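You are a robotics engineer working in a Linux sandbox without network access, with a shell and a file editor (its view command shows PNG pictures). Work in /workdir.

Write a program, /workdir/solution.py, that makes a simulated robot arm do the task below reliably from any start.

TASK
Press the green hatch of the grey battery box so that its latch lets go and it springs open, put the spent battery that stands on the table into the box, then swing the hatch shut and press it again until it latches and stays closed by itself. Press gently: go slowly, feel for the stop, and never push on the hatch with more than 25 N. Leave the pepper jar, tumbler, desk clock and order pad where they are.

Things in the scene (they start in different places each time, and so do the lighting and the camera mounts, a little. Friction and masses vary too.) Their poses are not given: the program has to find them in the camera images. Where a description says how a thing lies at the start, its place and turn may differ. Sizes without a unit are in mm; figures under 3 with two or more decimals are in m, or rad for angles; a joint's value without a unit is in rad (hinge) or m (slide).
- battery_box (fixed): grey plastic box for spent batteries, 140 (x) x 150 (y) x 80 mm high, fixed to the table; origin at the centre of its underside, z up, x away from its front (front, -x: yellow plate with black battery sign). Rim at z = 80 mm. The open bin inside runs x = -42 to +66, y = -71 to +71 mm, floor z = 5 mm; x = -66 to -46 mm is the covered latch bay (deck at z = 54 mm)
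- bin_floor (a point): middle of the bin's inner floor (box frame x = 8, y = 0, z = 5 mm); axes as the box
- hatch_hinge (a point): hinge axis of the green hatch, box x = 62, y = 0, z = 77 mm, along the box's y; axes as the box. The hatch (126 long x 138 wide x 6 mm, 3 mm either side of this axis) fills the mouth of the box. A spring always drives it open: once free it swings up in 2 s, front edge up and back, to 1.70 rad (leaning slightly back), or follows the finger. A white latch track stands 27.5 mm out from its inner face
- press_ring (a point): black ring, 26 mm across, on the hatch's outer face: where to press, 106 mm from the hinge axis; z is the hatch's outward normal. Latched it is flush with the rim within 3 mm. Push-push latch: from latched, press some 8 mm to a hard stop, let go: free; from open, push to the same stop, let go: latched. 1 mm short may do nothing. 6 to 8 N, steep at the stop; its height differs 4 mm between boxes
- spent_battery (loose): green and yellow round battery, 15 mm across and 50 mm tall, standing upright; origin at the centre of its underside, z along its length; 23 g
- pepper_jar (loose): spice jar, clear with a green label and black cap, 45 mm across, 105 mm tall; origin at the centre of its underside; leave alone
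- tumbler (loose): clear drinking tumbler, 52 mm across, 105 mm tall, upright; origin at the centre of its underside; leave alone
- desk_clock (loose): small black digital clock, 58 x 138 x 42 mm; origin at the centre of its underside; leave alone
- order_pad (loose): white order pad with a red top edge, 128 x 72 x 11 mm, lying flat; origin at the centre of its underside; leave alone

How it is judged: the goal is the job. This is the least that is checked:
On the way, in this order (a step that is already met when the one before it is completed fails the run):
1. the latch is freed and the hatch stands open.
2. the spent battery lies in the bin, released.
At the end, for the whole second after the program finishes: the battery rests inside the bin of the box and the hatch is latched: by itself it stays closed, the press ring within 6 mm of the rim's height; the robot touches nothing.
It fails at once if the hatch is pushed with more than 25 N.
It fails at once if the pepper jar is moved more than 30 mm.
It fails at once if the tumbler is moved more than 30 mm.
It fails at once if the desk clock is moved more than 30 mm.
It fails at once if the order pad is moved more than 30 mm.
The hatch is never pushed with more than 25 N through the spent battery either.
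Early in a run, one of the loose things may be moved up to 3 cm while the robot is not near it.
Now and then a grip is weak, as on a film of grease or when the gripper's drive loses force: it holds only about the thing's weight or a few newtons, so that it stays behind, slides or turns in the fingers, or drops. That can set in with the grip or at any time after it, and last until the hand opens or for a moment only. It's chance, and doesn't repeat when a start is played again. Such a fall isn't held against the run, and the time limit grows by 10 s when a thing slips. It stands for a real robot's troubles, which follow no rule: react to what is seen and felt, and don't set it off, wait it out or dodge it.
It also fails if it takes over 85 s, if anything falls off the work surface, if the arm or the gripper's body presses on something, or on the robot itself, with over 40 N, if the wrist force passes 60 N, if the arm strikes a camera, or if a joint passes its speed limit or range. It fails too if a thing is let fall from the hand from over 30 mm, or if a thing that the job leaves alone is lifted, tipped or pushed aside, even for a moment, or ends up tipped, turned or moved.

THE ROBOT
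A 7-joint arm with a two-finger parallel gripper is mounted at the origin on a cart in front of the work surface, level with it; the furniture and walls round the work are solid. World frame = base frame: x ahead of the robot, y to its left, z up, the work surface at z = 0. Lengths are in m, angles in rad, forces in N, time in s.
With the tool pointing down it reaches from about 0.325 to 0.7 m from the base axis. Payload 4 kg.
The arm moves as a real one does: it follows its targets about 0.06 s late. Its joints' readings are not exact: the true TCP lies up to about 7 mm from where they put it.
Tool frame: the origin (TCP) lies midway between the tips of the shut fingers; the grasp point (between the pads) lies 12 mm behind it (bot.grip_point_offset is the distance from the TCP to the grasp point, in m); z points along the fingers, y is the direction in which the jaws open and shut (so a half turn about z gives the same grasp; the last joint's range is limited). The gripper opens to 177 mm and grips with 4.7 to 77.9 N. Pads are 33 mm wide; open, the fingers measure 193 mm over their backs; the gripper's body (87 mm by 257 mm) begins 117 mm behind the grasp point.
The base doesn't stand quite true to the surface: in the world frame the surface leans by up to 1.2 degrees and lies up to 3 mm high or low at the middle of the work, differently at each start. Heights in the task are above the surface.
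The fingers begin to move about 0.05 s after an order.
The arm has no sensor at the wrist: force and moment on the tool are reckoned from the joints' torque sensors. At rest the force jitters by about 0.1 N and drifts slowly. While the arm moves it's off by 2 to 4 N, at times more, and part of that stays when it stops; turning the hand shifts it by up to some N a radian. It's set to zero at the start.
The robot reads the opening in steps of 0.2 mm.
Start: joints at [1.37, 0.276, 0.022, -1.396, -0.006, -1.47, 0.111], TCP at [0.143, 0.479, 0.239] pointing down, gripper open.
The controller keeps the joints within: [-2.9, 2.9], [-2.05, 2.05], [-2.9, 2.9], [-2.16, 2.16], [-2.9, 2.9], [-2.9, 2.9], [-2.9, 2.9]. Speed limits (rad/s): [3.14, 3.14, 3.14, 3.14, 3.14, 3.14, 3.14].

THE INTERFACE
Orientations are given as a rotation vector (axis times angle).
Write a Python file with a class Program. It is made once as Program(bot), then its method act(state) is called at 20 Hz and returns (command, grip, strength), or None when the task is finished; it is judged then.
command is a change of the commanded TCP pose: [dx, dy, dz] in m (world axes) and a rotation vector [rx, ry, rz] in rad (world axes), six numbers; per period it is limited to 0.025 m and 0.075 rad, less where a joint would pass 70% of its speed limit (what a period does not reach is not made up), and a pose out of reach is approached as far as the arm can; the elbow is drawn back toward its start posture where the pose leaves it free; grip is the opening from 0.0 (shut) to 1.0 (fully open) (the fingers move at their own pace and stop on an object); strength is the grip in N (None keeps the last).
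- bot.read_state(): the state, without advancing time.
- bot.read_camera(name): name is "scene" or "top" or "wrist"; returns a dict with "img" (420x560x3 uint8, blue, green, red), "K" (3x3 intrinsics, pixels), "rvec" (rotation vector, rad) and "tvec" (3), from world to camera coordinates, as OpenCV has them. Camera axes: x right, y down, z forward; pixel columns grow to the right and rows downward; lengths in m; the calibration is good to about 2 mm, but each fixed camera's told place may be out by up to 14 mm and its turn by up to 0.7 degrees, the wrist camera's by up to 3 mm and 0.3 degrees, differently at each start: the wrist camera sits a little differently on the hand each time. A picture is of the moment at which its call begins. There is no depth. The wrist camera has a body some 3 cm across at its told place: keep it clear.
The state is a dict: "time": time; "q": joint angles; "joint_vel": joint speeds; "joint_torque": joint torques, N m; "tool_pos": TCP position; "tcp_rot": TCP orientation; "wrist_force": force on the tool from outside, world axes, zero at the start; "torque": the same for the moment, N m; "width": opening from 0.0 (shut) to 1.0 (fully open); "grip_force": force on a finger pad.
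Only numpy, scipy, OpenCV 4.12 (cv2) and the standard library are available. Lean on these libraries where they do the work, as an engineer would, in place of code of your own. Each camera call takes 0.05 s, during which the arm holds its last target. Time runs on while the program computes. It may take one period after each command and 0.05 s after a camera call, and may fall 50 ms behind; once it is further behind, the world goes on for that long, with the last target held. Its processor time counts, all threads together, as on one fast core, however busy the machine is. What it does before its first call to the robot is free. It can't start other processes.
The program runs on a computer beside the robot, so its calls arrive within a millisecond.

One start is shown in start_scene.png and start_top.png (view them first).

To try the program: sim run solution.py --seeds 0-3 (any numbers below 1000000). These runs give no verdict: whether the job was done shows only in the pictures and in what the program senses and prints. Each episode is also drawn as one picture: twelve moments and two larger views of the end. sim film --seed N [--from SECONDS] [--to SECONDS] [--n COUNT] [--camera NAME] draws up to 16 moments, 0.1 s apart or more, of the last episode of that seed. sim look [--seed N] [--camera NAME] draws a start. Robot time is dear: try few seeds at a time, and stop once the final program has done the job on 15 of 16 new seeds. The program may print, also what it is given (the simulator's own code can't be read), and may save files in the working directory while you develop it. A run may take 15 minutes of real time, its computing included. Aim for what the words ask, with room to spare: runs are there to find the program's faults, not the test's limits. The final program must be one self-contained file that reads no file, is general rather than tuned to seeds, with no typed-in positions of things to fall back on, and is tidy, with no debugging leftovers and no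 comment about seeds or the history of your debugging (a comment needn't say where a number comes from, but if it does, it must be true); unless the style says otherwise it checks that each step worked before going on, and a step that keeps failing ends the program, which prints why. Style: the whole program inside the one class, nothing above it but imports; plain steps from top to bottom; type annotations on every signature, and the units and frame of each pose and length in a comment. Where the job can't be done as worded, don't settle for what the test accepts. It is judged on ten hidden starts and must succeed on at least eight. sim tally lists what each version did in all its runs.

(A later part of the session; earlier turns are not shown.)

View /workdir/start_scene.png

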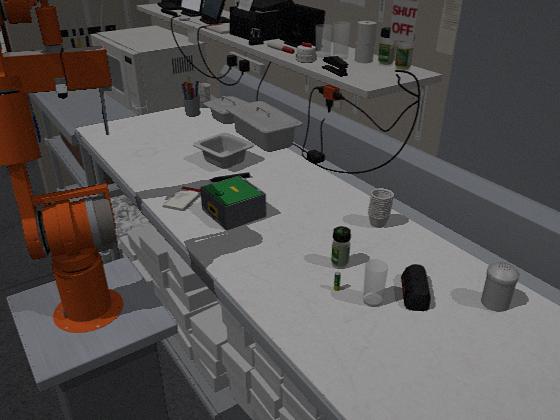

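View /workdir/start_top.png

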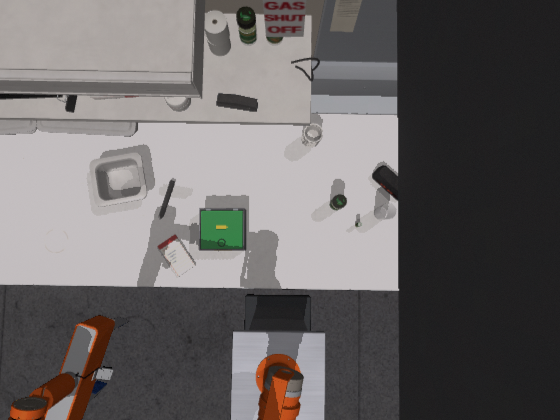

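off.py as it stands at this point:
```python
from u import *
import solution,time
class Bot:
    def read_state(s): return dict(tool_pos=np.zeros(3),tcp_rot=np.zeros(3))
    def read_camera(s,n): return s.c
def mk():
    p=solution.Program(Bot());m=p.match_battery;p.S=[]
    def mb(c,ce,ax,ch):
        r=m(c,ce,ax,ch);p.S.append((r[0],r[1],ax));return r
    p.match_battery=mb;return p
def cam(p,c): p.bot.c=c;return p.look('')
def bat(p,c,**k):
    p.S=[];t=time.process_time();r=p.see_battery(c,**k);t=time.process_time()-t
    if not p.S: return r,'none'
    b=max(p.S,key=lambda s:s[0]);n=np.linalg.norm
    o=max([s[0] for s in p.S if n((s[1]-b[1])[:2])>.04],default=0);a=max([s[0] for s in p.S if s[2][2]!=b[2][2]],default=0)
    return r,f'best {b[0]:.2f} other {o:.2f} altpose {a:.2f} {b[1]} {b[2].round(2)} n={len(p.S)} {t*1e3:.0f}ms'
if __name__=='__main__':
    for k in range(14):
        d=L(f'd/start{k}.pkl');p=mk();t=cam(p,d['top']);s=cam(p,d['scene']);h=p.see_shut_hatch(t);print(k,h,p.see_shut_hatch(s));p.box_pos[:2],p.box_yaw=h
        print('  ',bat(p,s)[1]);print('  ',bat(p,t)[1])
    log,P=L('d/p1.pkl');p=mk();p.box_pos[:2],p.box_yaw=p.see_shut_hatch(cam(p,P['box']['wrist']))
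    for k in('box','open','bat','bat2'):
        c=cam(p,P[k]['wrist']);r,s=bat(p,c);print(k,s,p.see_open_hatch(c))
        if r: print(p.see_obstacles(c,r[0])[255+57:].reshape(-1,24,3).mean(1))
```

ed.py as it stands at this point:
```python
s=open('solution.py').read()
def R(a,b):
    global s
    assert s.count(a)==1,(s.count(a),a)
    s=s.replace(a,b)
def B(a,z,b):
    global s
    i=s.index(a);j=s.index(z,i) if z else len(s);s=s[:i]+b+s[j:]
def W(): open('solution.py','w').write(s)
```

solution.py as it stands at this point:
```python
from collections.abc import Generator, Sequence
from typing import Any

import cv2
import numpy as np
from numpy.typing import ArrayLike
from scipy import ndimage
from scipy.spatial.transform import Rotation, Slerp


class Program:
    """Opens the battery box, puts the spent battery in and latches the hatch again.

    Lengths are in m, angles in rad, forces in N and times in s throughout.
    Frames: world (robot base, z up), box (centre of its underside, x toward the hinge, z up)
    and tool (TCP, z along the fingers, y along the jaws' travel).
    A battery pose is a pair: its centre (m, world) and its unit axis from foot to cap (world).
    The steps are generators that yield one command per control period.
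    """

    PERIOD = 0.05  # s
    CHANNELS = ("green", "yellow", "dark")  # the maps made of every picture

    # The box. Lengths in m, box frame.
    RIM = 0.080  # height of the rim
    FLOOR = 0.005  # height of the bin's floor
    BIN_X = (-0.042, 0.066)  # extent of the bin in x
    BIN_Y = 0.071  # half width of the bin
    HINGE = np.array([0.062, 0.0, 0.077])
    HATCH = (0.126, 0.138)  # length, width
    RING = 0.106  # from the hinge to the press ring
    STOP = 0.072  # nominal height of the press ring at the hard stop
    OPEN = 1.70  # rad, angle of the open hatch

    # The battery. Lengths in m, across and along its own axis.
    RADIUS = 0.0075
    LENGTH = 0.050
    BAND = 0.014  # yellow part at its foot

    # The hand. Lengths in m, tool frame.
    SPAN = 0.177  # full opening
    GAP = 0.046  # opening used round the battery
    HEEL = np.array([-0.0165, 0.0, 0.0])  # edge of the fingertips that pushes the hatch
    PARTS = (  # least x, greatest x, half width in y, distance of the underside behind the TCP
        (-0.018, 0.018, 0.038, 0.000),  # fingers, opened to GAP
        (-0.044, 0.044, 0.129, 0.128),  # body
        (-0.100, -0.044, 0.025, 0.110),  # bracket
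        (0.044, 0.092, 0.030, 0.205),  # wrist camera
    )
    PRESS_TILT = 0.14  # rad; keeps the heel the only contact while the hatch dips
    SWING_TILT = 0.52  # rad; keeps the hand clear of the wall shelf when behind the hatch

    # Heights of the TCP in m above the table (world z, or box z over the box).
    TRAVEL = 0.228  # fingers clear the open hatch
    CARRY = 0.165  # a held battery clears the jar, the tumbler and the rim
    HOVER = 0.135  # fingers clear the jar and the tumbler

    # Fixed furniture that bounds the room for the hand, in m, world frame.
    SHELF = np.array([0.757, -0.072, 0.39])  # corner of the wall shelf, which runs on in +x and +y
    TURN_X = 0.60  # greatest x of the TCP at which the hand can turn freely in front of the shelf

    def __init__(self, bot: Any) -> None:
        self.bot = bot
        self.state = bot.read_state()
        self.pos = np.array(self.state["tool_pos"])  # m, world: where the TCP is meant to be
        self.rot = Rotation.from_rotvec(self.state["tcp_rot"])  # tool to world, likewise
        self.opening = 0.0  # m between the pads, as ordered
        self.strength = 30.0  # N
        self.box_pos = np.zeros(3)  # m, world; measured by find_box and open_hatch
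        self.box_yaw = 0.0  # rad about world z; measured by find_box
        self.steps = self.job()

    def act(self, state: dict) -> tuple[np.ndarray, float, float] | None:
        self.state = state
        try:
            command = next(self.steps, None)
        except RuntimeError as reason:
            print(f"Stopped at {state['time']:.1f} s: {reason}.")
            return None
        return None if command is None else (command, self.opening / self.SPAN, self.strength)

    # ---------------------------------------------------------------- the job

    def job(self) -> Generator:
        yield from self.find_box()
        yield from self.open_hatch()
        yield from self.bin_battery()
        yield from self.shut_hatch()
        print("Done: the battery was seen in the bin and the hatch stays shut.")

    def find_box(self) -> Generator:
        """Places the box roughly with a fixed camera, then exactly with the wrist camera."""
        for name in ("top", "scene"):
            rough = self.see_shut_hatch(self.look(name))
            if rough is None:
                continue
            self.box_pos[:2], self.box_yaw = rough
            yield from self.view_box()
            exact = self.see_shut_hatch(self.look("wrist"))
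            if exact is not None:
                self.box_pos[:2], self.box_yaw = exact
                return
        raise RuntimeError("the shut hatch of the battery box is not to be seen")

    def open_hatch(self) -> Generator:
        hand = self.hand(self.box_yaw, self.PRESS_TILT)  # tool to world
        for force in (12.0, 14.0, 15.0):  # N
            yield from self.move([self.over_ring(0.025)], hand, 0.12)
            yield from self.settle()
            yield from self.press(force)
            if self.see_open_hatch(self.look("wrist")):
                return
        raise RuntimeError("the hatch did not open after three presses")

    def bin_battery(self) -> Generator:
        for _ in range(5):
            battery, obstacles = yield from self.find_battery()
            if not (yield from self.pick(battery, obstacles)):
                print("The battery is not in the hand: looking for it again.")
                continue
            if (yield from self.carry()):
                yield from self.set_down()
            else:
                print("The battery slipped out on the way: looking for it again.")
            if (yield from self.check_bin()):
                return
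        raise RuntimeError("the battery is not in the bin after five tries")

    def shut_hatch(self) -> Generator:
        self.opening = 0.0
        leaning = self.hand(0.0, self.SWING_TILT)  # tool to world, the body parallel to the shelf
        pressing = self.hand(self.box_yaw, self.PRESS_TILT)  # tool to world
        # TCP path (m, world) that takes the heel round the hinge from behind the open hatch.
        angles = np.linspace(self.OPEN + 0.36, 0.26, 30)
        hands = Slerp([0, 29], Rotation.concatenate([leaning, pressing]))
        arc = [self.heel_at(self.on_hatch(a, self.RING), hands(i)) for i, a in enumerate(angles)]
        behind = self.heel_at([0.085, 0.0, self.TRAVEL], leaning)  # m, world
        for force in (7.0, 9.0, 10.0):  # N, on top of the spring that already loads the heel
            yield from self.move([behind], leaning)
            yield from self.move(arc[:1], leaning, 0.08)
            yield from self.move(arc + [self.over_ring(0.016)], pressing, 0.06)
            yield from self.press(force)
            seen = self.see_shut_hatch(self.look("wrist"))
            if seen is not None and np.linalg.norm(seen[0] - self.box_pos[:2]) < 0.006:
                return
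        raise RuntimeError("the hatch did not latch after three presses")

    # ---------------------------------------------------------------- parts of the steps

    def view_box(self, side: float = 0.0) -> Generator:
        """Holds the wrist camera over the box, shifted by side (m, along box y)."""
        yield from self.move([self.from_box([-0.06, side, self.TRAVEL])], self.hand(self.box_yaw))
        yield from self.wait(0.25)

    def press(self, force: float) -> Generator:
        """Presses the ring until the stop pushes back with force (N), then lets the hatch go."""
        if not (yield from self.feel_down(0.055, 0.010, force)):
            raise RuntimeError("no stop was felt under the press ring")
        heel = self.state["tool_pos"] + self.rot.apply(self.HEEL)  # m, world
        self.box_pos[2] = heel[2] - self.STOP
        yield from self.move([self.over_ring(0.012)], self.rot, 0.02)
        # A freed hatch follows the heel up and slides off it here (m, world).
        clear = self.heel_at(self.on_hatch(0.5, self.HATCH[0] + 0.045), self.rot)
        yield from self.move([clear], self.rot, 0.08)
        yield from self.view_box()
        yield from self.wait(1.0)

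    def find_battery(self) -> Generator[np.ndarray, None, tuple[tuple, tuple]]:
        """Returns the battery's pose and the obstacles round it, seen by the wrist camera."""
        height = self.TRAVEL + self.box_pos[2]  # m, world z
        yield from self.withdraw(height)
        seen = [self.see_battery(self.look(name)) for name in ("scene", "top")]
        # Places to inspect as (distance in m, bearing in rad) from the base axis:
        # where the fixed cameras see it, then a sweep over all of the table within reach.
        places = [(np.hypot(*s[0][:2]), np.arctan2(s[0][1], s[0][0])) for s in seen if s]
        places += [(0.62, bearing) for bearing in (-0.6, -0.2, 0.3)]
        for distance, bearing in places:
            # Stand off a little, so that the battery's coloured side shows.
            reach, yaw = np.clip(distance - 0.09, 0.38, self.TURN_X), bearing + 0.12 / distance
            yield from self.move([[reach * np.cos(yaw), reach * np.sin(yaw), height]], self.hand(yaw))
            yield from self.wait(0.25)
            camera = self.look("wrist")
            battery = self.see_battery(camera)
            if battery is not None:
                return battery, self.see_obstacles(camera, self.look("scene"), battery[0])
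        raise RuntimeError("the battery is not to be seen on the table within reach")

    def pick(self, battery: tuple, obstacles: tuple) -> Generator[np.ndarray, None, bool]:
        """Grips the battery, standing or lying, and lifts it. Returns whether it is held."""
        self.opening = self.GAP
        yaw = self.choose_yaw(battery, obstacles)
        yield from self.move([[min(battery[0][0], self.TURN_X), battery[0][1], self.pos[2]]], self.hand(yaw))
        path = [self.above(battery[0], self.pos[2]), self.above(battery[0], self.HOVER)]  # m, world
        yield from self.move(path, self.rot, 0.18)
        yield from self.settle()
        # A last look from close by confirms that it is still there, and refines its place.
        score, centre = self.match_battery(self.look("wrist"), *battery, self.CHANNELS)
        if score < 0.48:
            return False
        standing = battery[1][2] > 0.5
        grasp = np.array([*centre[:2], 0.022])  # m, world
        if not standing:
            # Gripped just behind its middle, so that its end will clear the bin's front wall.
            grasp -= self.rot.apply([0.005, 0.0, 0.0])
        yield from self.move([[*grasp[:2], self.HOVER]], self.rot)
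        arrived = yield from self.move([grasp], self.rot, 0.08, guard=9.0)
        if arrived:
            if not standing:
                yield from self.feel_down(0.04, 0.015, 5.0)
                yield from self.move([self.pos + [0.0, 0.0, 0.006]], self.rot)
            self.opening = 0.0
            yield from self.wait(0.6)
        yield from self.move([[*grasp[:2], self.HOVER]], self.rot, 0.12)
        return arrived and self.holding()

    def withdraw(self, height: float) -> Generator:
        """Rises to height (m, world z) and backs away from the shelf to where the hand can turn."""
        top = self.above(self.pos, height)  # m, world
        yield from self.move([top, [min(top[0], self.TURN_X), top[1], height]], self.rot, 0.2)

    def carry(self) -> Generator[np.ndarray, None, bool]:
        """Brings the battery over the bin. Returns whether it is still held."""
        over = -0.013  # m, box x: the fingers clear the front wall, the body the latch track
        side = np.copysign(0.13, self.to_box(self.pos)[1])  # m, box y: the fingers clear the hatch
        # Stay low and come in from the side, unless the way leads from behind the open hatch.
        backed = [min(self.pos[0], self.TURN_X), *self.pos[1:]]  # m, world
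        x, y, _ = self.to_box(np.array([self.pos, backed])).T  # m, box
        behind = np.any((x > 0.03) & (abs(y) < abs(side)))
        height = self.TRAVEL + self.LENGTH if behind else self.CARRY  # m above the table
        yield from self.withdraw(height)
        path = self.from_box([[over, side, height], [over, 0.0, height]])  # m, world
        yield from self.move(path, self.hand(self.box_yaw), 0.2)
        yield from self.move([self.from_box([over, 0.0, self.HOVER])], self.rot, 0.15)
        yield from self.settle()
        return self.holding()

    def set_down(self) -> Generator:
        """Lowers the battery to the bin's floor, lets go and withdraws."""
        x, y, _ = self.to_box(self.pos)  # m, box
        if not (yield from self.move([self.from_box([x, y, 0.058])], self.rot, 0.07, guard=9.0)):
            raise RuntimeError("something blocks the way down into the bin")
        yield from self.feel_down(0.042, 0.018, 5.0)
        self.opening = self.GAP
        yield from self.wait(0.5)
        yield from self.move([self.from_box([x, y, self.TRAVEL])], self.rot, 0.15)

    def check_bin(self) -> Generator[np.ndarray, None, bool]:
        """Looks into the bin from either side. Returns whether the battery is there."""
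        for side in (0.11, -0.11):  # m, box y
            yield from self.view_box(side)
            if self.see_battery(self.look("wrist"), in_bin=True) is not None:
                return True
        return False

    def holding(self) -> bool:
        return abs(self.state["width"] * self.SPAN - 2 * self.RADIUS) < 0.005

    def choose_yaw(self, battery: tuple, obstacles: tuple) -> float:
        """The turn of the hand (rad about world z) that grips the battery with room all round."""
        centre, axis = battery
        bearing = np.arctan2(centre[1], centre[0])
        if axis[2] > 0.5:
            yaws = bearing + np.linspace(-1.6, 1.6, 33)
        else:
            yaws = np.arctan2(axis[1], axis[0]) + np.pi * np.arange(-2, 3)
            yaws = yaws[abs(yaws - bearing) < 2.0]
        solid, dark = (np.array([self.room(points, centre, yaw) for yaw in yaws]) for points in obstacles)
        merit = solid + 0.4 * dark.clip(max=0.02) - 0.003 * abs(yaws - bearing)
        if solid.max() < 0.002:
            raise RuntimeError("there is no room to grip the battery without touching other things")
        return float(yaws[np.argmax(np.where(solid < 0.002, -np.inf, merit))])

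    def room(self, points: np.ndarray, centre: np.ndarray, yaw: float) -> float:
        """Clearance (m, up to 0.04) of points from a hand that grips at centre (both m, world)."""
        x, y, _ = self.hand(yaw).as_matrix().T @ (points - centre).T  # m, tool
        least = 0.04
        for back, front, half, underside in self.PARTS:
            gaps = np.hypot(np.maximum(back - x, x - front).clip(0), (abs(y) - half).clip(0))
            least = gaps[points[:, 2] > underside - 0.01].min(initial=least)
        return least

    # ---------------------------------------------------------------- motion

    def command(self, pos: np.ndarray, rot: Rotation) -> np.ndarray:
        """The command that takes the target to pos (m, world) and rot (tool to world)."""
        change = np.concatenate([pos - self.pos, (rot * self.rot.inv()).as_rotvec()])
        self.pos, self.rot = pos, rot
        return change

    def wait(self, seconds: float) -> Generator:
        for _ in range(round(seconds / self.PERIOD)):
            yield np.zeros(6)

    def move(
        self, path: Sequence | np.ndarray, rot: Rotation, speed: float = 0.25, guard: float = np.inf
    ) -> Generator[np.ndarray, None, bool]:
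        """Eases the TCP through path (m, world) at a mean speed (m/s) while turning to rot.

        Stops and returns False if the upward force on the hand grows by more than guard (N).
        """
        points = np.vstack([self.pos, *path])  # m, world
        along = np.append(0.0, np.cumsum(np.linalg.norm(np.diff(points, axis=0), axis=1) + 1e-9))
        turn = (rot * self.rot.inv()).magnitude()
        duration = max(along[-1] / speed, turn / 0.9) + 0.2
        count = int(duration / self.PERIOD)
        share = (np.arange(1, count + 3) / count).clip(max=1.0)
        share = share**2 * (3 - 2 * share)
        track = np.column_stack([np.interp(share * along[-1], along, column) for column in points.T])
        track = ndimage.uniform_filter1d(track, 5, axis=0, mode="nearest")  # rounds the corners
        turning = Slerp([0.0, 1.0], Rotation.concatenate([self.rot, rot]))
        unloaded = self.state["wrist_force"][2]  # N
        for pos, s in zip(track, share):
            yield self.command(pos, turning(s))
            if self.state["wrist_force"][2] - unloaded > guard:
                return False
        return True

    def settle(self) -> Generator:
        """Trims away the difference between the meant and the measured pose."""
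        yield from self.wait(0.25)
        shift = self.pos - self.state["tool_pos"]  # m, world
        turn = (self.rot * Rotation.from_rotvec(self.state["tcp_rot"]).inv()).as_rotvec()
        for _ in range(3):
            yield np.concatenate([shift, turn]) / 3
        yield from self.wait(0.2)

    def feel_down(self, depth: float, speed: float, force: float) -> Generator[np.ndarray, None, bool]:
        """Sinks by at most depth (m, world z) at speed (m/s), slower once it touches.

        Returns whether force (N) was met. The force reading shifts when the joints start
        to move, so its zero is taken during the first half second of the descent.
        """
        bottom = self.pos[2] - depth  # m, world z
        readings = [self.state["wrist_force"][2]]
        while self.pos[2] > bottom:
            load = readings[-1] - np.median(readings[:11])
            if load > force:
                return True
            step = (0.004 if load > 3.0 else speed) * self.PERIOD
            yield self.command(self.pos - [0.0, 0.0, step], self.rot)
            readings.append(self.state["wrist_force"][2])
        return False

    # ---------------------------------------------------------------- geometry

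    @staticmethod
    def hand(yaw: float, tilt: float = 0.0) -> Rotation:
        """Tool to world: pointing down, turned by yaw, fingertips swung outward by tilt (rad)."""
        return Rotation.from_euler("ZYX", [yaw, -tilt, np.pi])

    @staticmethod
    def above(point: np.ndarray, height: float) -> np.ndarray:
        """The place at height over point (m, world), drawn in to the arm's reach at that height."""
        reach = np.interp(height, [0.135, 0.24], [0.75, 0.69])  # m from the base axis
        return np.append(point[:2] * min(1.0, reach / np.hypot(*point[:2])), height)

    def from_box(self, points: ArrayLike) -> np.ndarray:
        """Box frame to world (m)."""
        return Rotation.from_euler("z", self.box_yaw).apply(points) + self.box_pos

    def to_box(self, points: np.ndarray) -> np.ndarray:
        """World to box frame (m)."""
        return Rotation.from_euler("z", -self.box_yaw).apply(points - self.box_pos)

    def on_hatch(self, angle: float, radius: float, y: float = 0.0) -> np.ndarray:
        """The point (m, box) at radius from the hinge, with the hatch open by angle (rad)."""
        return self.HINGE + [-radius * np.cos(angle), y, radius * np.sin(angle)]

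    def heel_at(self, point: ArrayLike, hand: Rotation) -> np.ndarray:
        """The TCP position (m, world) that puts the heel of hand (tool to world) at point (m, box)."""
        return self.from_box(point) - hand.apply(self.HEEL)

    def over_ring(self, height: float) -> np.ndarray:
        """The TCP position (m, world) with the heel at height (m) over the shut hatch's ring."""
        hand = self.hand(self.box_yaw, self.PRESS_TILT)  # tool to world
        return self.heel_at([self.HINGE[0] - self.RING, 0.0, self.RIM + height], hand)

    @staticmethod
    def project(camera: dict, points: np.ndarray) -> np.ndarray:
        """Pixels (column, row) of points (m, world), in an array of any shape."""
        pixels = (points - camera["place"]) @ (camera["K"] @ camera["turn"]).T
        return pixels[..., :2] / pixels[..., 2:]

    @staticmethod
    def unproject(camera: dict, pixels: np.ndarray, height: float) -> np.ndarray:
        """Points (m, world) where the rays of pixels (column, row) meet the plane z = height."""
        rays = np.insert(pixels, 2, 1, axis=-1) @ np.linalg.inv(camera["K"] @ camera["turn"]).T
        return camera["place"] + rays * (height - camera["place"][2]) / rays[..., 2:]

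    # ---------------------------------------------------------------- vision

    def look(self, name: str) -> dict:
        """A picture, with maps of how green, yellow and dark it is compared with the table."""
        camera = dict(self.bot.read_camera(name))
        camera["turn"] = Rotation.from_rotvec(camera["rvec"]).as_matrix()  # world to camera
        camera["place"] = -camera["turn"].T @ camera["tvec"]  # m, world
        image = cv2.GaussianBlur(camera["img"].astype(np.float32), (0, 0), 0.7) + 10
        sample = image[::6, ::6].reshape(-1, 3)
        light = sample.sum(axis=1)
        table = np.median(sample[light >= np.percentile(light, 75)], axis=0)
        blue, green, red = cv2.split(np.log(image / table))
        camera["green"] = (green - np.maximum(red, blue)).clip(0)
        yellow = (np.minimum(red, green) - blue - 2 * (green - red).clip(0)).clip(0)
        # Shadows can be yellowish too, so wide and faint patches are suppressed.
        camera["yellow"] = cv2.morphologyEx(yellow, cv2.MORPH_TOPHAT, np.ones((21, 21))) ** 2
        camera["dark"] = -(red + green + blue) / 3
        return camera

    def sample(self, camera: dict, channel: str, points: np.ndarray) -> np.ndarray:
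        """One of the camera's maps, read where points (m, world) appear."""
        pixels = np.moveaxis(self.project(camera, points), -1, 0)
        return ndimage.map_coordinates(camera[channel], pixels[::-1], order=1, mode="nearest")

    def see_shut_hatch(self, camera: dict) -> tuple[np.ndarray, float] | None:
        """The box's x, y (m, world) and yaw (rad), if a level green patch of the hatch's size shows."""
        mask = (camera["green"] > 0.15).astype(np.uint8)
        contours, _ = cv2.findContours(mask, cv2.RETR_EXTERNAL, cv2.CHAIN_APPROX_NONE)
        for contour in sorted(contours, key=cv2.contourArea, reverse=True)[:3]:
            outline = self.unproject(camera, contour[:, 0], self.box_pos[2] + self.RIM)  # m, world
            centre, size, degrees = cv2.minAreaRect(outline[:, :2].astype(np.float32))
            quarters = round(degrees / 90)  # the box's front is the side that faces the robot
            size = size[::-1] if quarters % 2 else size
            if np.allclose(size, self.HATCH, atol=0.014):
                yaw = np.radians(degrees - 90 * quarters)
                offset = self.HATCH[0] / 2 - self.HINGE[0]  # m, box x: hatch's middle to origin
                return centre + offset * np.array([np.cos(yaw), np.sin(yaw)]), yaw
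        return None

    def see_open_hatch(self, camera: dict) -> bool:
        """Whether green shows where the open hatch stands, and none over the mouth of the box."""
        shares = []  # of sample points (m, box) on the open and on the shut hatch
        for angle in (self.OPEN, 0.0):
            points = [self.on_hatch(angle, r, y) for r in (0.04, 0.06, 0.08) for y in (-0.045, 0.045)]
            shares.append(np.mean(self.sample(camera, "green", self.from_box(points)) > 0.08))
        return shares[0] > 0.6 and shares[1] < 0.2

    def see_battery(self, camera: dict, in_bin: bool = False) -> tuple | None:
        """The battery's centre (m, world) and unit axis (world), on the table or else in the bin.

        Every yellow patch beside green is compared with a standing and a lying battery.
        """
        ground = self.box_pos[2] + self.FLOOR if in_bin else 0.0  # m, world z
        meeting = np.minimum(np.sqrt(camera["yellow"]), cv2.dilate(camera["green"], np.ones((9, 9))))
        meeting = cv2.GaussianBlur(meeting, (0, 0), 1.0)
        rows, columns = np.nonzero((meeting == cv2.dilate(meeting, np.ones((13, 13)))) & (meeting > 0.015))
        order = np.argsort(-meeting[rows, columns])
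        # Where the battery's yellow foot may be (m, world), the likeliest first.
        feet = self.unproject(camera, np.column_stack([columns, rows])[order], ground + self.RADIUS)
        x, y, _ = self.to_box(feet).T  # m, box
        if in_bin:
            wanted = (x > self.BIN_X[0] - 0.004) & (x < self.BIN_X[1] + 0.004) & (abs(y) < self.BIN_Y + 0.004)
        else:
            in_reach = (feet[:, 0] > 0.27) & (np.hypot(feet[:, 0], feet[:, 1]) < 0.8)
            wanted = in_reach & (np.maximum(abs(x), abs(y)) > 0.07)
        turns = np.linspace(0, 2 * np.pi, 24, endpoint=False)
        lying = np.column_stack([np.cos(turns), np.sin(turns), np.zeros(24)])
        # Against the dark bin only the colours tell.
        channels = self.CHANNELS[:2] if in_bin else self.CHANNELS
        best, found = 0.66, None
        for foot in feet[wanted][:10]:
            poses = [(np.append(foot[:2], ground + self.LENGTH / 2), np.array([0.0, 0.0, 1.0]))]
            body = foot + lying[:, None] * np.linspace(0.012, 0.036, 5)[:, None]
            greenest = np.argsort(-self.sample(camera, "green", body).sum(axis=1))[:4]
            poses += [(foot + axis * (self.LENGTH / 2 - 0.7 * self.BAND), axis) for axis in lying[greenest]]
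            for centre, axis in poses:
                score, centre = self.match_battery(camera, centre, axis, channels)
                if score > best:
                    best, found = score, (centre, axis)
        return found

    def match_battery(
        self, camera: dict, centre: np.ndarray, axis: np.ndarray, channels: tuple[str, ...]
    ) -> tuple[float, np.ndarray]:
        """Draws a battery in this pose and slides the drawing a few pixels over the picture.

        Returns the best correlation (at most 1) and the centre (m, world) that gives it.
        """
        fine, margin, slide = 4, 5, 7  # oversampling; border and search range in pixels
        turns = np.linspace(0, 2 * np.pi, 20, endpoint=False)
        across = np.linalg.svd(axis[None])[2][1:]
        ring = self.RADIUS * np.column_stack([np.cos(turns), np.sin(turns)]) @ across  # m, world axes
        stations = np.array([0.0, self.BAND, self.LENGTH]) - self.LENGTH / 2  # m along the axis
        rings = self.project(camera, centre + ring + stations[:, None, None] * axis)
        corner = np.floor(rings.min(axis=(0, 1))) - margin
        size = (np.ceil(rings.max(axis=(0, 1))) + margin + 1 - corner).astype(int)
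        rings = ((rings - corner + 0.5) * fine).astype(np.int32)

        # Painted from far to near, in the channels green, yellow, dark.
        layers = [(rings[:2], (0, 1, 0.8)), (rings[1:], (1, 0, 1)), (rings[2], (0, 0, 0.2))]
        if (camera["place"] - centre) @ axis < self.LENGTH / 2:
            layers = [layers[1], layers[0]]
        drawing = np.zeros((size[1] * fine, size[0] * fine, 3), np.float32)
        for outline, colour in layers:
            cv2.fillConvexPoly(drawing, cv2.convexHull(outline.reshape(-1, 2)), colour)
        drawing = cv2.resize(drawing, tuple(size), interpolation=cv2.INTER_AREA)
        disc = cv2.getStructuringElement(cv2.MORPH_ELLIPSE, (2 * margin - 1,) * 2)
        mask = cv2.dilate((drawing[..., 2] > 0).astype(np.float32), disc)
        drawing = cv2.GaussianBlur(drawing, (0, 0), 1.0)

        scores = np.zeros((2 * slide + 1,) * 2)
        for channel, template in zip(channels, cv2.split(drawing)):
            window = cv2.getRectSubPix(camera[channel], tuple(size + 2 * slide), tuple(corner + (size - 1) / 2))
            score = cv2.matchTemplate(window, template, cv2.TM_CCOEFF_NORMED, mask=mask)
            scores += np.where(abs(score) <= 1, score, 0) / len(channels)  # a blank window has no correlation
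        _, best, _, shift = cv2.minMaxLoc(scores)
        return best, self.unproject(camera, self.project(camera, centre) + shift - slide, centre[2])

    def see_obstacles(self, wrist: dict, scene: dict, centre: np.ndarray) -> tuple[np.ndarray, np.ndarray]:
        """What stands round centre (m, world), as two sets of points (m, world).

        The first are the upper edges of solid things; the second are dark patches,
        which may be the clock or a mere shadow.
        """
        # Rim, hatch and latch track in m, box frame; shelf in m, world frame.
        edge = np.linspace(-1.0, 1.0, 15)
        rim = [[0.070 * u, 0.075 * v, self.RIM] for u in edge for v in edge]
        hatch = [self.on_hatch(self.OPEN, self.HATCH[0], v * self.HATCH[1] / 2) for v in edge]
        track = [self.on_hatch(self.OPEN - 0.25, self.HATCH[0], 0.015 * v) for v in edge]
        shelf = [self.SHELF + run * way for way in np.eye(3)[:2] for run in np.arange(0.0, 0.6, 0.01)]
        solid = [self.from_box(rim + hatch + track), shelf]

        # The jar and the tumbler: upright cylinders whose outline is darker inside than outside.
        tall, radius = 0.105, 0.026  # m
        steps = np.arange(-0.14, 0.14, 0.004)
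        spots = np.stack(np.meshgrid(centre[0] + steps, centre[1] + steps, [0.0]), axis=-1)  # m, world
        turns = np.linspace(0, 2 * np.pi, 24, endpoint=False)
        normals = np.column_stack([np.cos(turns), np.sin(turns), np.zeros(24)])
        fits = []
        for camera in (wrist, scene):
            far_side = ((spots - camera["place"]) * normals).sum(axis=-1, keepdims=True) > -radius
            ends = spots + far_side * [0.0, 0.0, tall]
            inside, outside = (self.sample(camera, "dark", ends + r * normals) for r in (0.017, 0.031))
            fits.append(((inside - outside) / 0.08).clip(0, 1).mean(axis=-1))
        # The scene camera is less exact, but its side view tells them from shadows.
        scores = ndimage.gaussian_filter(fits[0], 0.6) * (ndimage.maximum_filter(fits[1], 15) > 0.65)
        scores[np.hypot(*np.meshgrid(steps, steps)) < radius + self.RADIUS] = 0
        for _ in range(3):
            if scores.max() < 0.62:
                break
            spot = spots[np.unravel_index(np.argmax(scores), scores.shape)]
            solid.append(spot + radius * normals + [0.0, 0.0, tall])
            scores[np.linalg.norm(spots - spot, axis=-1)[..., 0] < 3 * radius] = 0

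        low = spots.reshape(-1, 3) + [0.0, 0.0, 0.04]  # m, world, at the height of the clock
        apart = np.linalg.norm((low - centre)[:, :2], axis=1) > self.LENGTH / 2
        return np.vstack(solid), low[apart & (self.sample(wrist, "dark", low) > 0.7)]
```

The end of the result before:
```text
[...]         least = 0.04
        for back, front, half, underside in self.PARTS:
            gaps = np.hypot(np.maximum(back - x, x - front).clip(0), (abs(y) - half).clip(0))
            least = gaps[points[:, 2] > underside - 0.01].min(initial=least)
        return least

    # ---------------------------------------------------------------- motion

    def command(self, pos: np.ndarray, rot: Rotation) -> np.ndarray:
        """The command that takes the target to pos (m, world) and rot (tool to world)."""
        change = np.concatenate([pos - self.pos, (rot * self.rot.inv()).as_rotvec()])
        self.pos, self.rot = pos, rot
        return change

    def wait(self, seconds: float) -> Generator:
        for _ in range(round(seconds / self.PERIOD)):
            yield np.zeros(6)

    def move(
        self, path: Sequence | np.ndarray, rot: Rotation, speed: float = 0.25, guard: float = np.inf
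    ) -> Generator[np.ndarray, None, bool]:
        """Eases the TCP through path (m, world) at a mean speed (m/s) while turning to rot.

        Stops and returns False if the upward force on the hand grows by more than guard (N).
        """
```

```bash
cd /workdir; sim run solution.py --seeds 104-109 | grep -v printed
```

View /workdir/pics/film_32_100.png

```text
seed 104: ran (46.63 s, 0.28 s of it while the program computed)
  peaks (forces smoothed over 0.04 s; joint_speed as a share of its limit): {'wrist_N': 15.6, 'joint_speed': 0.42}
    Done: the battery was seen in the bin and the hatch stays shut.
seed 105: ran (46.28 s, 0.38 s of it while the program computed)
  peaks (forces smoothed over 0.04 s; joint_speed as a share of its limit): {'wrist_N': 14.71, 'joint_speed': 0.33}
    Done: the battery was seen in the bin and the hatch stays shut.
seed 106: ran (17.17 s, 0.12 s of it while the program computed)
  peaks (forces smoothed over 0.04 s; joint_speed as a share of its limit): {'wrist_N': 15.93, 'joint_speed': 0.34}
    Stopped at 15.7 s: there is no room to grip the battery without touching other things.
seed 107: ran (47.35 s, 0.3 s of it while the program computed)
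  peaks (forces smoothed over 0.04 s; joint_speed as a share of its limit): {'wrist_N': 15.29, 'joint_speed': 0.34}
    Done: the battery was seen in the bin and the hatch stays shut.
seed 108: ran (46.16 s, 0.21 s of it while the program computed)
  peaks (forces smoothed over 0.04 s; joint_speed as a share of its limit): {'wrist_N': 16.28, 'joint_speed': 0.35}
    Done: the battery was seen in the bin and the hatch stays shut.
seed 109: ran (47.73 s, 0.23 s of it while the program computed)
  peaks (forces smoothed over 0.04 s; joint_speed as a share of its limit): {'wrist_N': 12.15, 'joint_speed': 0.38}
    Done: the battery was seen in the bin and the hatch stays shut.
seed 104 drawn, picture: /workdir/pics/film_38_104.png
seed 105 drawn, picture: /workdir/pics/film_38_105.png
seed 106 drawn, picture: /workdir/pics/film_38_106.png
seed 107 drawn, picture: /workdir/pics/film_38_107.png
seed 108 drawn, picture: /workdir/pics/film_38_108.png
seed 109 drawn, picture: /workdir/pics/film_38_109.png
6 run
```

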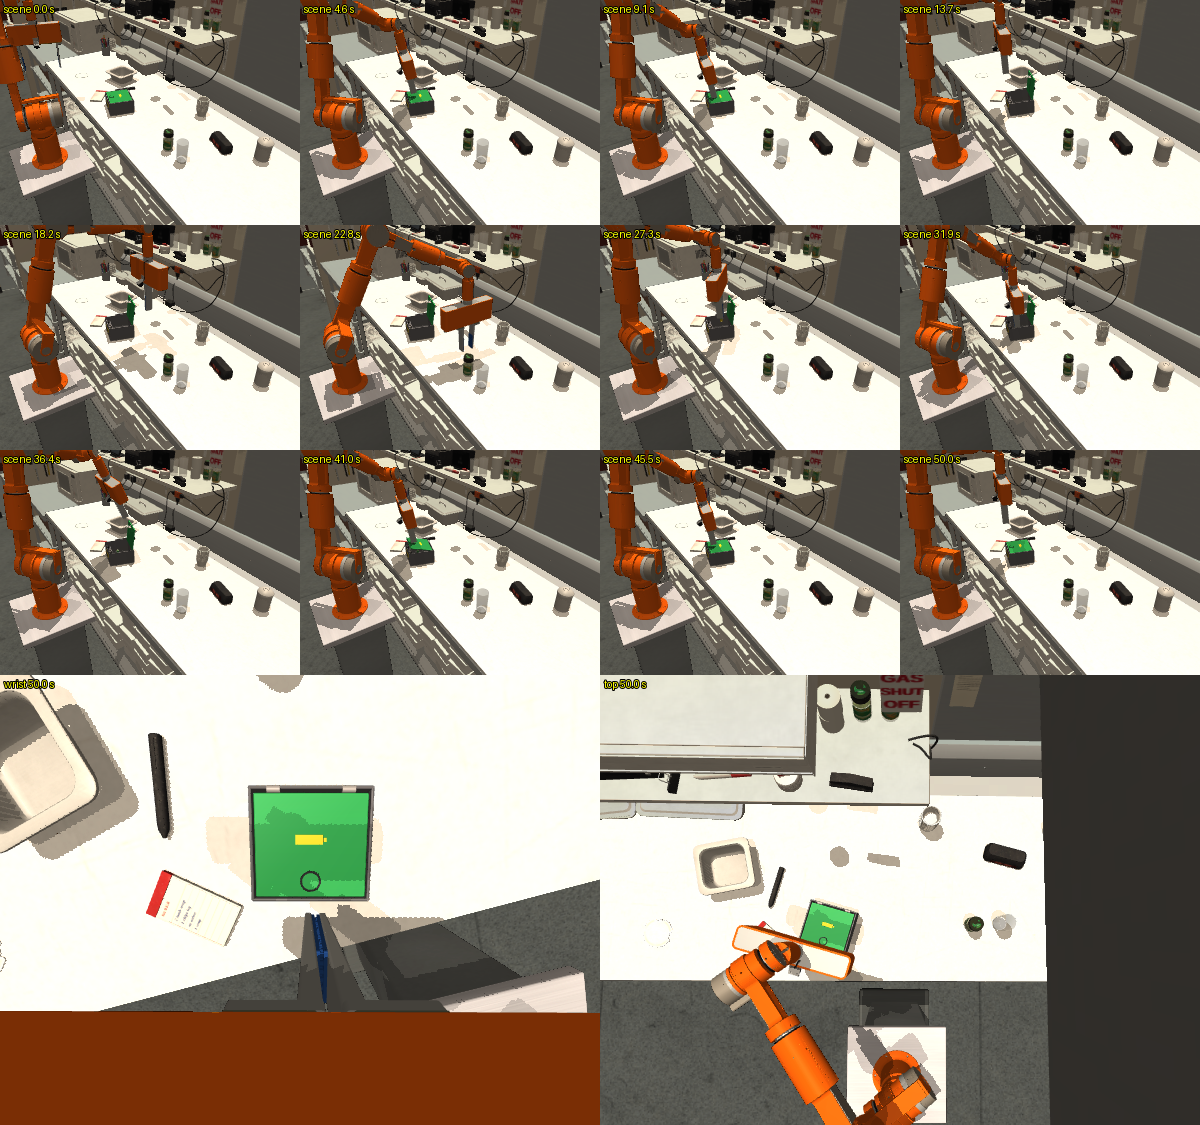

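```bash
cd /workdir; mv d/r*.pkl d/b/; sim run dev.py --seeds 106; python3 - <<'E'
from off import *
import glob
P=L(glob.glob('d/r*.pkl')[0])[1];p=mk();p.box_pos,p.box_yaw=P[-1][4:]
c=cam(p,P[-2][3]);sc=cam(p,P[-1][3]);r,s=bat(p,c);so,da=p.see_obstacles(c,sc,r[0]);I=[]
print(so[so[:,2]==.105].reshape(-1,24,3).mean(1))
for k in (c,sc):
    im=cv2.resize(k['img'],None,fx=2,fy=2)
    for q in (p.project(k,so)*2).astype(int): cv2.circle(im,tuple(map(int,q)),1,(0,0,255))
    I.append(im)
mont(I,2)
E
```

View /workdir/m.png

```text
seed 106: ran (17.18 s, 0.13 s of it while the program computed)
  peaks (forces smoothed over 0.04 s; joint_speed as a share of its limit): {'wrist_N': 15.93, 'joint_speed': 0.34}
  printed:
    9.8 feel True [0.4654 0.0131 0.0722] [-2.7 -1.1 15. ] box [0.4924 0.0124 0.    ]
    14.6 bat scene  0.89 [ 0.6248 -0.084   0.025 ] [0. 0. 1.]
    14.6 bat top  0.73 [ 0.6185 -0.1028  0.025 ] [0. 0. 1.]
    15.7 bat wrist  0.87 [ 0.6268 -0.0876  0.025 ] [0. 0. 1.]
    Stopped at 15.7 s: there is no room to grip the battery without touching other things.
    d/r-0.02399.pkl
seed 106 drawn, picture: /workdir/pics/film_39_106.png
1 run
[[ 0.5428 -0.0476  0.105 ]]
```

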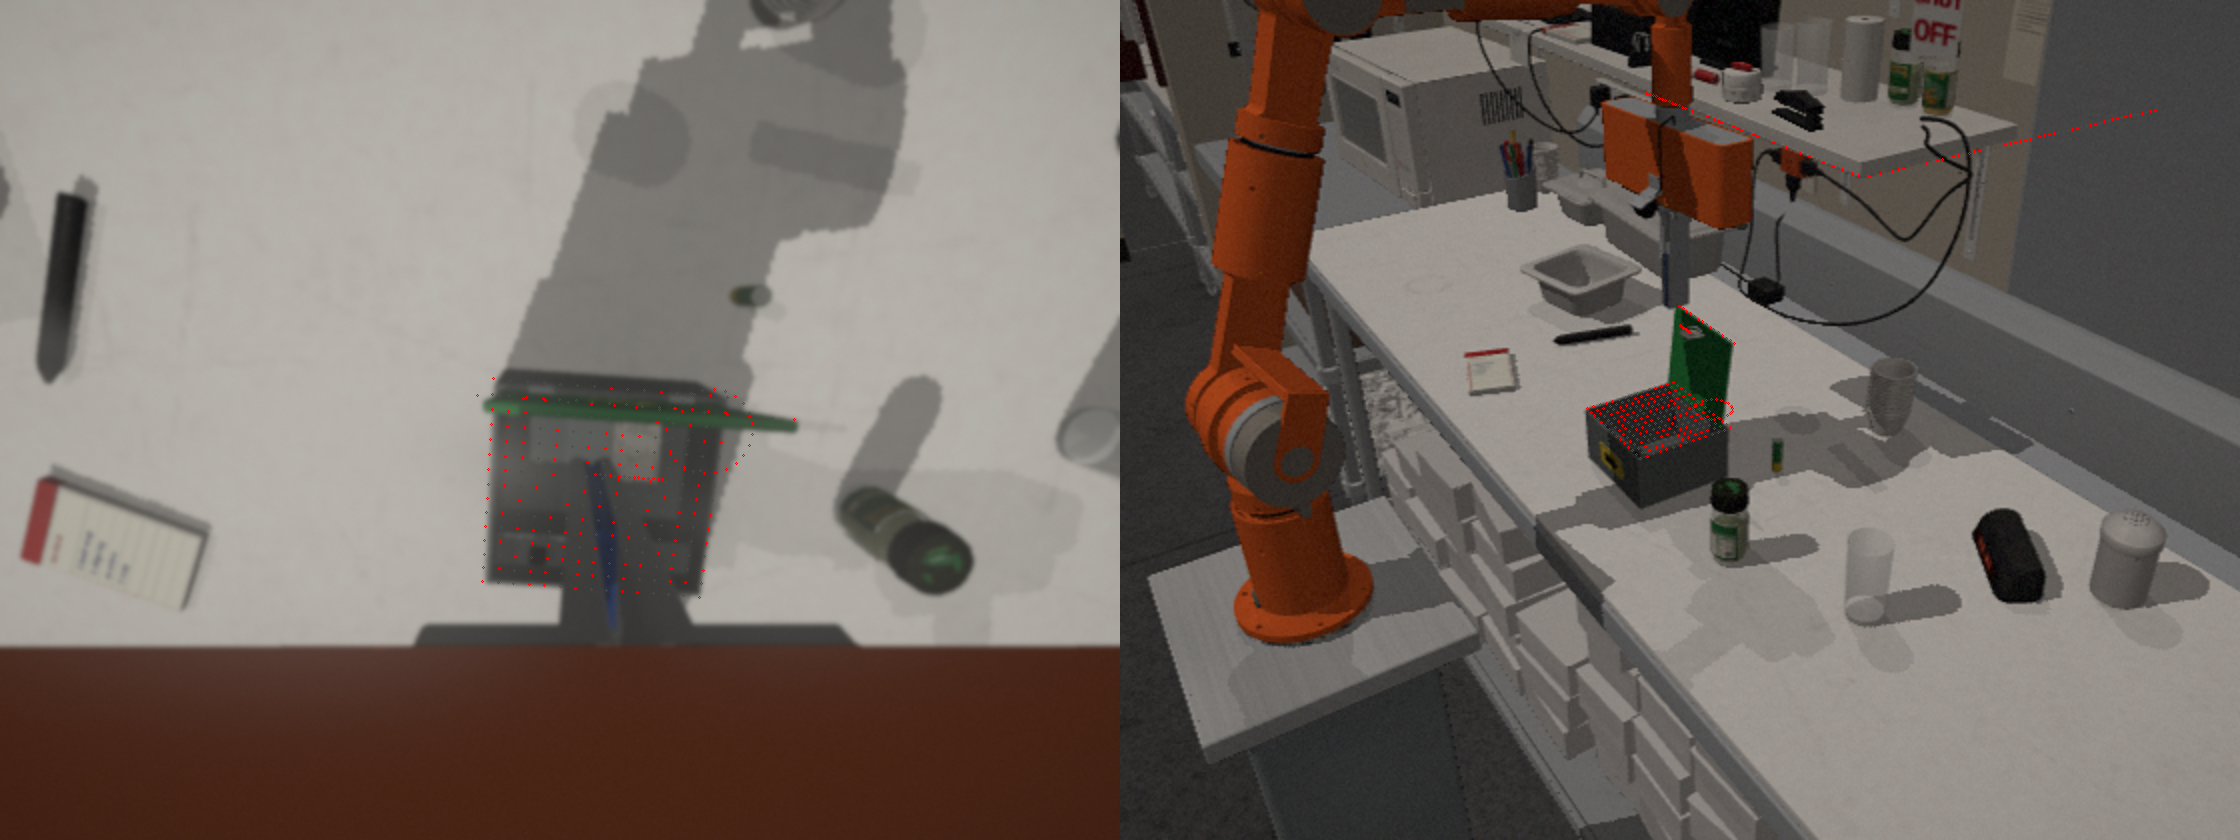

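```bash
cd /workdir; mkdir -p d/c; mv d/r*.pkl d/c; python3 - <<'E'
from ed import *
B("    PARTS = (","    PRESS_TILT",'''    PARTS = (  # least and greatest corner of a box round each part
        ((-0.018, -0.038, -0.128), (0.018, 0.038, 0.000)),  # fingers, opened to GAP
        ((-0.044, -0.129, -0.250), (0.044, 0.129, -0.128)),  # body
        ((-0.100, -0.025, -0.180), (-0.044, 0.025, -0.110)),  # bracket
        ((0.044, -0.030, -0.245), (0.092, 0.030, -0.205)),  # wrist camera
        ((-0.050, -0.050, -0.450), (0.050, 0.050, -0.250)),  # wrist
    )
''')
R("    # Heights of the TCP","""    # The arm.
    SHOULDER = 0.234  # m, world z
    WRIST = np.array([0.0, 0.0, -0.389])  # m, tool frame
    REACH = (0.42, 0.805)  # m, least and greatest usable distance from shoulder to wrist

    # Heights of the TCP""")
R("-0.072, 0.39])  # corner","-0.072, 0.38])  # lower corner")
R("TURN_X = 0.60","TURN_X = 0.55")
R("0.38, self.TURN_X)","0.38, 0.60)")
R("""        yaw = self.choose_yaw(battery, obstacles)
        yield from self.move([[min(battery[0][0], self.TURN_X), battery[0][1], self.pos[2]]], self.hand(yaw))
        path = [self.above(battery[0], self.pos[2]), self.above(battery[0], self.HOVER)]  # m, world
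        yield from self.move(path, self.rot, 0.18)
""","""        centre, axis = battery
        hand = self.choose_hand(battery, obstacles)  # tool to world
        yield from self.move([[min(centre[0], self.TURN_X), centre[1], self.pos[2]]], hand)
        yield from self.move([self.above(centre, z, hand) for z in (self.pos[2], self.HOVER)], hand, 0.18)
""")
B("        # A last look from close by","        grasp = np.array","""        # A look from close by refines its place, if its coloured side shows from here.
        score, refined = self.match_battery(self.look("wrist"), centre, axis, self.CHANNELS)
        if score > 0.55:
            centre = refined
        standing = axis[2] > 0.5
""")
R("np.array([*centre[:2], 0.022])","np.array([*centre[:2], self.GRASP])")
R("    HOVER = 0.135  # fingers clear the jar and the tumbler\n","    HOVER = 0.135  # fingers clear the jar and the tumbler\n    GRASP = 0.022  # the pads cover the upper half of the standing battery\n")
R("grasp -= self.rot.apply([0.005, 0.0, 0.0])","grasp -= hand.apply([0.005, 0.0, 0.0])")
R("self.above(self.pos, height)","self.above(self.pos, height, self.rot)")
R("np.array([self.pos, backed])","np.linspace(self.pos, backed, 10)")
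B("    def choose_yaw","    # ---------------------------------------------------------------- motion",'''    def choose_hand(self, battery: tuple, obstacles: tuple) -> Rotation:
        """The orientation (tool to world) in which the hand comes down on the battery with most room.

        It leans only where an upright hand would be cramped, as beside the open hatch.
        """
        centre, axis = battery
        solid, dark = obstacles
        bearing = np.arctan2(centre[1], centre[0])  # rad about world z, as are the yaws
        if axis[2] > 0.5:
            yaws, lowest = bearing + np.linspace(-1.8, 1.8, 25), self.GRASP
        else:
            yaws, lowest = np.arctan2(axis[1], axis[0]) + np.pi * np.arange(-2, 3), 0.0
        heights = np.linspace(lowest, self.TRAVEL + self.LENGTH, 9)  # m, world z
        best, choice = -np.inf, None
        for tilt in (0.0, -0.22, 0.22, -0.45, 0.45):  # rad
            for yaw in yaws[abs(yaws - bearing) < 2.0]:
                hand = self.hand(yaw, tilt)
                wrist = np.append(centre[:2], -self.SHOULDER) + hand.apply(self.WRIST)  # m, from the shoulder
                low, high = (np.linalg.norm(wrist + [0.0, 0.0, z]) for z in (lowest, self.HOVER))
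                if low < self.REACH[0] or high > self.REACH[1] + 0.005:
                    continue
                way = np.array([self.above(centre, z, hand) for z in heights])  # m, world
                room = self.room(solid, way, hand)
                merit = room + 4 * min(room, 0.012) + 0.4 * min(self.room(dark, way[:1], hand), 0.02)
                merit -= 0.003 * abs(yaw - bearing) + 0.1 * abs(tilt)
                if room > 0.003 and merit > best:
                    best, choice = merit, hand
        if choice is None:
            raise RuntimeError("the hand cannot get at the battery without touching other things")
        return choice

    def room(self, points: np.ndarray, way: np.ndarray, hand: Rotation) -> float:
        """Clearance (m, up to 0.04) of points from the hand as its TCP goes along way (both m, world)."""
        local = (points[:, None] - way).reshape(-1, 3) @ hand.as_matrix()  # m, tool
        local = local[(abs(local[:, 0]) < 0.14) & (abs(local[:, 1]) < 0.17)]
        return min(np.linalg.norm(local - local.clip(*part), axis=1).min(initial=0.04) for part in self.PARTS)

''')
B("    @staticmethod\n    def above","    def from_box",'''    def above(self, point: np.ndarray, height: float, hand: Rotation) -> np.ndarray:
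        """The TCP position at height over point (m, world), drawn in to where the arm reaches."""
        offset = hand.apply(self.WRIST)  # m, world axes
        wrist = point[:2] + offset[:2]  # m, world x and y
        reach = np.sqrt(self.REACH[1] ** 2 - (height + offset[2] - self.SHOULDER) ** 2)  # m from the base axis
        return np.append(wrist * min(1.0, reach / np.hypot(*wrist)) - offset[:2], height)

''')
R("        solid = [self.from_box(rim + hatch + track), shelf]","        solid = [self.from_box(rim + hatch + track), shelf, np.add(shelf, [0.0, 0.0, 0.06])]")
R("np.arange(0.0, 0.6, 0.01)","np.arange(0.0, 0.45, 0.015)")
R("        for _ in range(3):\n            if scores.max()","        scores[abs(self.to_box(spots.reshape(-1, 3))).max(axis=1).reshape(scores.shape) < 0.09] = 0\n        for _ in range(3):\n            if scores.max()")
R("        scores[np.hypot(*np.mesh","        # Neither can stand where the battery or the box does.\n        scores[np.hypot(*np.mesh")
W()
E
python3 - <<'E'
s=open('/workdir/hooks.txt').read().replace('choose_yaw','choose_hand').replace("round(r,2),*t","r.as_euler('ZYX')[:2]*[1,-1],*t");open('/workdir/hooks.txt','w').write(s)
from off import *
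import glob
for f in sorted(glob.glob('d/[abc]/r*.pkl')):
  P=L(f)[1]
  for i,(n,t,st,c,bp,by) in enumerate(P):
    p=mk();p.box_pos,p.box_yaw=bp,by
    if n=='wrist' and t=='find_battery':
        c=cam(p,c);b=bat(p,c)[0]
        if b is None: continue
        sc=cam(p,[q for q in P[:i+2] if q[0]=='scene'][-1][3]);o=p.see_obstacles(c,sc,b[0]);t0=time.process_time();h=p.choose_hand(b,o)
        print(f,b[0],h.as_euler('ZYX')[:2]*[1,-1],round(p.room(o[0],np.array([p.above(b[0],z,h) for z in np.linspace(.022,.278,40)]),h),3),round(time.process_time()-t0,2))
rng=np.random.default_rng(0);c['dark']*=0;out=[]
while len(out)<120:
    bx=np.r_[rng.uniform([.42,-.08],[.62,.1]),0];ce=np.r_[rng.uniform([.42,-.28],[.73,-.07]),.025];p.box_pos=bx;p.box_yaw=rng.uniform(-.3,.3)
    if np.linalg.norm((ce-bx)[:2])<.14 or np.hypot(*ce[:2])>.74: continue
    o=p.see_obstacles(c,sc,ce)
    try: h=p.choose_hand((ce,np.r_[0,0,1.]),o);out.append((round(-h.as_euler('ZYX')[1],2),p.room(o[0],np.array([p.above(ce,z,h) for z in np.linspace(.022,.278,40)]),h)))
    except RuntimeError: out.append((9,0));print('none',p.to_box(ce),ce)
out=np.array(out);print(np.unique(out[:,0],return_counts=True),np.sort(out[:,1])[:15])
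E
cat solution.py hooks.txt > dev.py; sim run dev.py --seeds 106; sim film --seed 106 --from 17 --to 35 --n 16
```

```text
d/a/r-0.00407.pkl [ 0.5362 -0.267   0.025 ] [-1.812 -0.   ] 0.032 0.05
d/a/r0.01051.pkl [ 0.4845 -0.2406  0.025 ] [-0.4609 -0.    ] 0.04 0.04
d/a/r0.01467.pkl [ 0.675  -0.2325  0.025 ] [-0.4817 -0.    ] 0.04 0.04
d/a/r0.01630.pkl [ 0.6168 -0.1403  0.025 ] [-0.2237 -0.    ] 0.04 0.03
d/a/r0.02982.pkl [ 0.6474 -0.2663  0.025 ] [-0.6903 -0.    ] 0.04 0.04
d/a/r0.03008.pkl [ 0.6309 -0.1931  0.025 ] [ 1.053 -0.   ] 0.024 0.04
d/a/r0.03031.pkl [ 0.5772 -0.1948  0.025 ] [ 0.5745 -0.    ] 0.013 0.04
d/a/r0.03472.pkl [ 0.7189 -0.1263  0.025 ] [-0.0239  0.22  ] 0.02 0.03
d/b/r-0.00407.pkl [ 0.5362 -0.267   0.025 ] [-1.812 -0.   ] 0.032 0.05
d/b/r0.01051.pkl [ 0.4845 -0.2406  0.025 ] [-0.4609 -0.    ] 0.04 0.04
d/b/r0.01051.pkl [ 0.42   -0.0084  0.0075] [ 1.5708 -0.    ] 0.04 0.01
d/b/r0.01467.pkl [ 0.6759 -0.2326  0.025 ] [-0.4814 -0.    ] 0.04 0.04
d/b/r0.01630.pkl [ 0.6168 -0.1404  0.025 ] [-0.2237 -0.    ] 0.04 0.03
d/b/r0.01630.pkl [ 0.5927 -0.104   0.0075] [-1.0472 -0.    ] 0.031 0.0
d/b/r0.03472.pkl [ 0.7187 -0.1267  0.025 ] [-0.0245  0.22  ] 0.02 0.03
d/c/r-0.02399.pkl [ 0.6268 -0.0876  0.025 ] [1.2111 0.45  ] 0.024 0.06
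seed 106: ran (48.58 s, 0.17 s of it while the program computed)
  peaks (forces smoothed over 0.04 s; joint_speed as a share of its limit): {'wrist_N': 15.95, 'joint_speed': 0.65}
  printed:
    9.8 feel True [0.4654 0.0131 0.0722] [-2.7 -1.1 15. ] box [0.4924 0.0124 0.    ]
    14.6 bat scene  0.89 [ 0.6248 -0.084   0.025 ] [0. 0. 1.]
    14.6 bat top  0.72 [ 0.6185 -0.1028  0.025 ] [0. 0. 1.]
    15.7 bat wrist  0.87 [ 0.6267 -0.0876  0.025 ] [0. 0. 1.]
    15.7 yaw [1.2111 0.45  ] [ 0.7347 -0.1076]
    31.3 feel True [0.4801 0.0127 0.0254] [ 0.9 -1.   7.9] box [ 0.4924  0.0124 -0.0021]
    34.4 bat wrist {'in_bin': True} 0.93 [0.5012 0.0146 0.0104] [1. 0. 0.]
    42.8 feel True [0.4651 0.0135 0.0721] [ 1.9 -2.1 17. ] box [ 0.4924  0.0124 -0.0021]
    Done: the battery was seen in the bin and the hatch stays shut.
    d/r-0.02399.pkl
seed 106 drawn, picture: /workdir/pics/film_40_106.png
1 run
picture: /workdir/pics/part_0_106.png
Traceback (most recent call last):
  File "<stdin>", line 13, in <module>
KeyError: 'dark'
```

View /workdir/pics/part_0_106.png

```bash
cd /workdir; python3 - <<'E'
from off import *
log,P=L('d/r-0.02399.pkl');Q=np.array([s['q'] for _,_,s in log]);print(Q.min(0),Q.max(0))
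print('track err',max(np.linalg.norm(p-s['tool_pos']) for _,p,s in log))
for t in ('pick','carry'):print(t,max(np.linalg.norm(s['wrist_force']) for g,_,s in log if g==t))
p=mk();c=cam(p,P[1][3]);c['dark']*=0;sc=c
rng=np.random.default_rng(0);out=[]
while len(out)<200:
    bx=np.r_[rng.uniform([.42,-.08],[.62,.1]),0];ce=np.r_[rng.uniform([.42,-.28],[.73,-.07]),.025];p.box_pos=bx;p.box_yaw=rng.uniform(-.3,.3)
    if np.linalg.norm((ce-bx)[:2])<.14 or np.hypot(*ce[:2])>.74: continue
    o=p.see_obstacles(c,sc,ce)
    try: h=p.choose_hand((ce,np.r_[0,0,1.]),o);out.append((round(-h.as_euler('ZYX')[1],2),p.room(o[0],np.array([p.above(ce,z,h) for z in np.linspace(.022,.278,40)]),h)))
    except RuntimeError: out.append((9,0));print('none',p.to_box(ce),ce)
out=np.array(out);print(np.unique(out[:,0],return_counts=True),np.sort(out[:,1])[:15])
E
```

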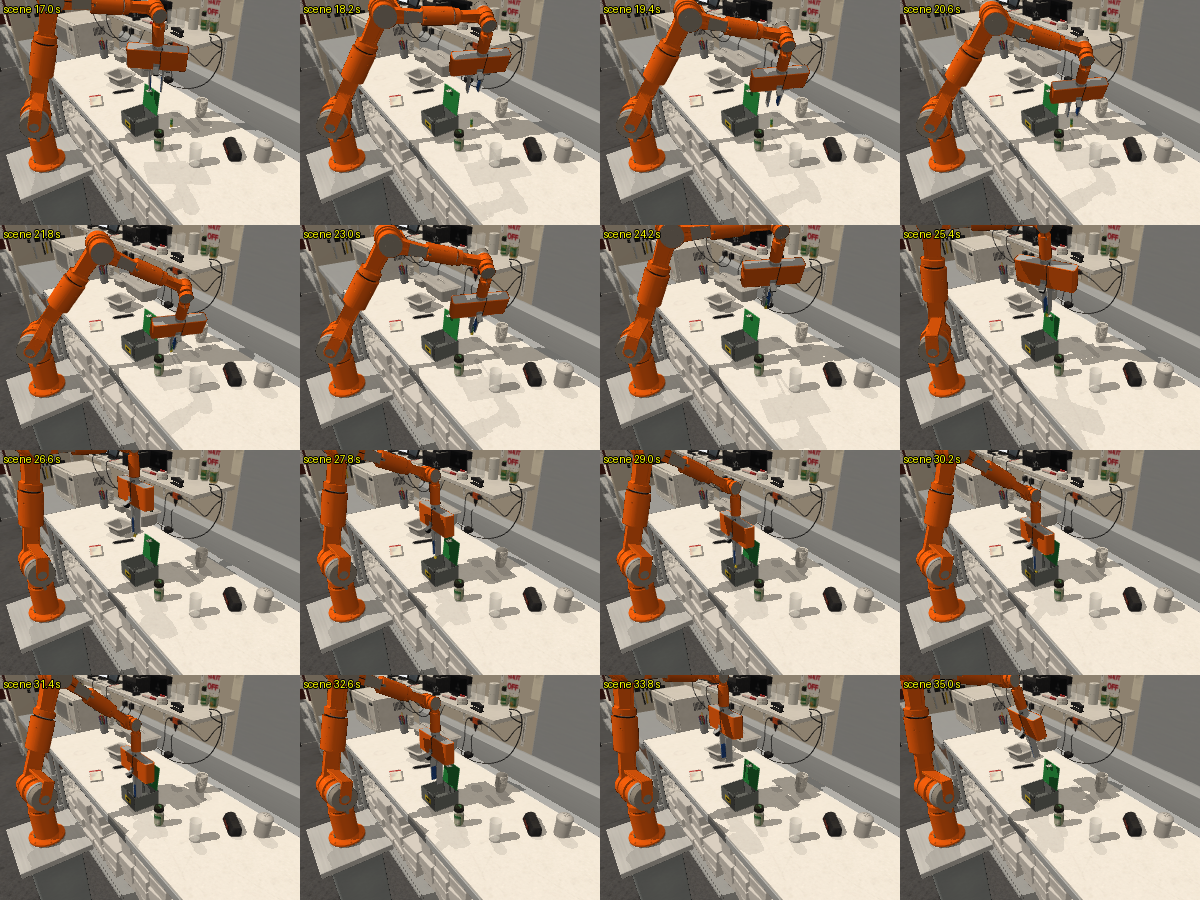

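```text
[-0.525   0.0296 -0.4659 -1.9424 -0.1043 -1.5889 -1.6769] [ 1.3687  0.6891  0.273  -1.0122  0.3952 -0.5997  0.4245]
track err 0.01733900745216222
pick 4.702716059589629
carry 6.07981531490455
none [ 0.1578 -0.0261  0.025 ] [ 0.6686 -0.0861  0.025 ]
(array([-0.45, -0.22, -0.  ,  0.22,  0.45,  9.  ]), array([  1,   3, 181,   8,   6,   1])) [0.     0.0074 0.0088 0.0102 0.0106 0.0106 0.0107 0.0129 0.0131 0.0142 0.0156 0.016  0.0175 0.0176 0.0179]
```

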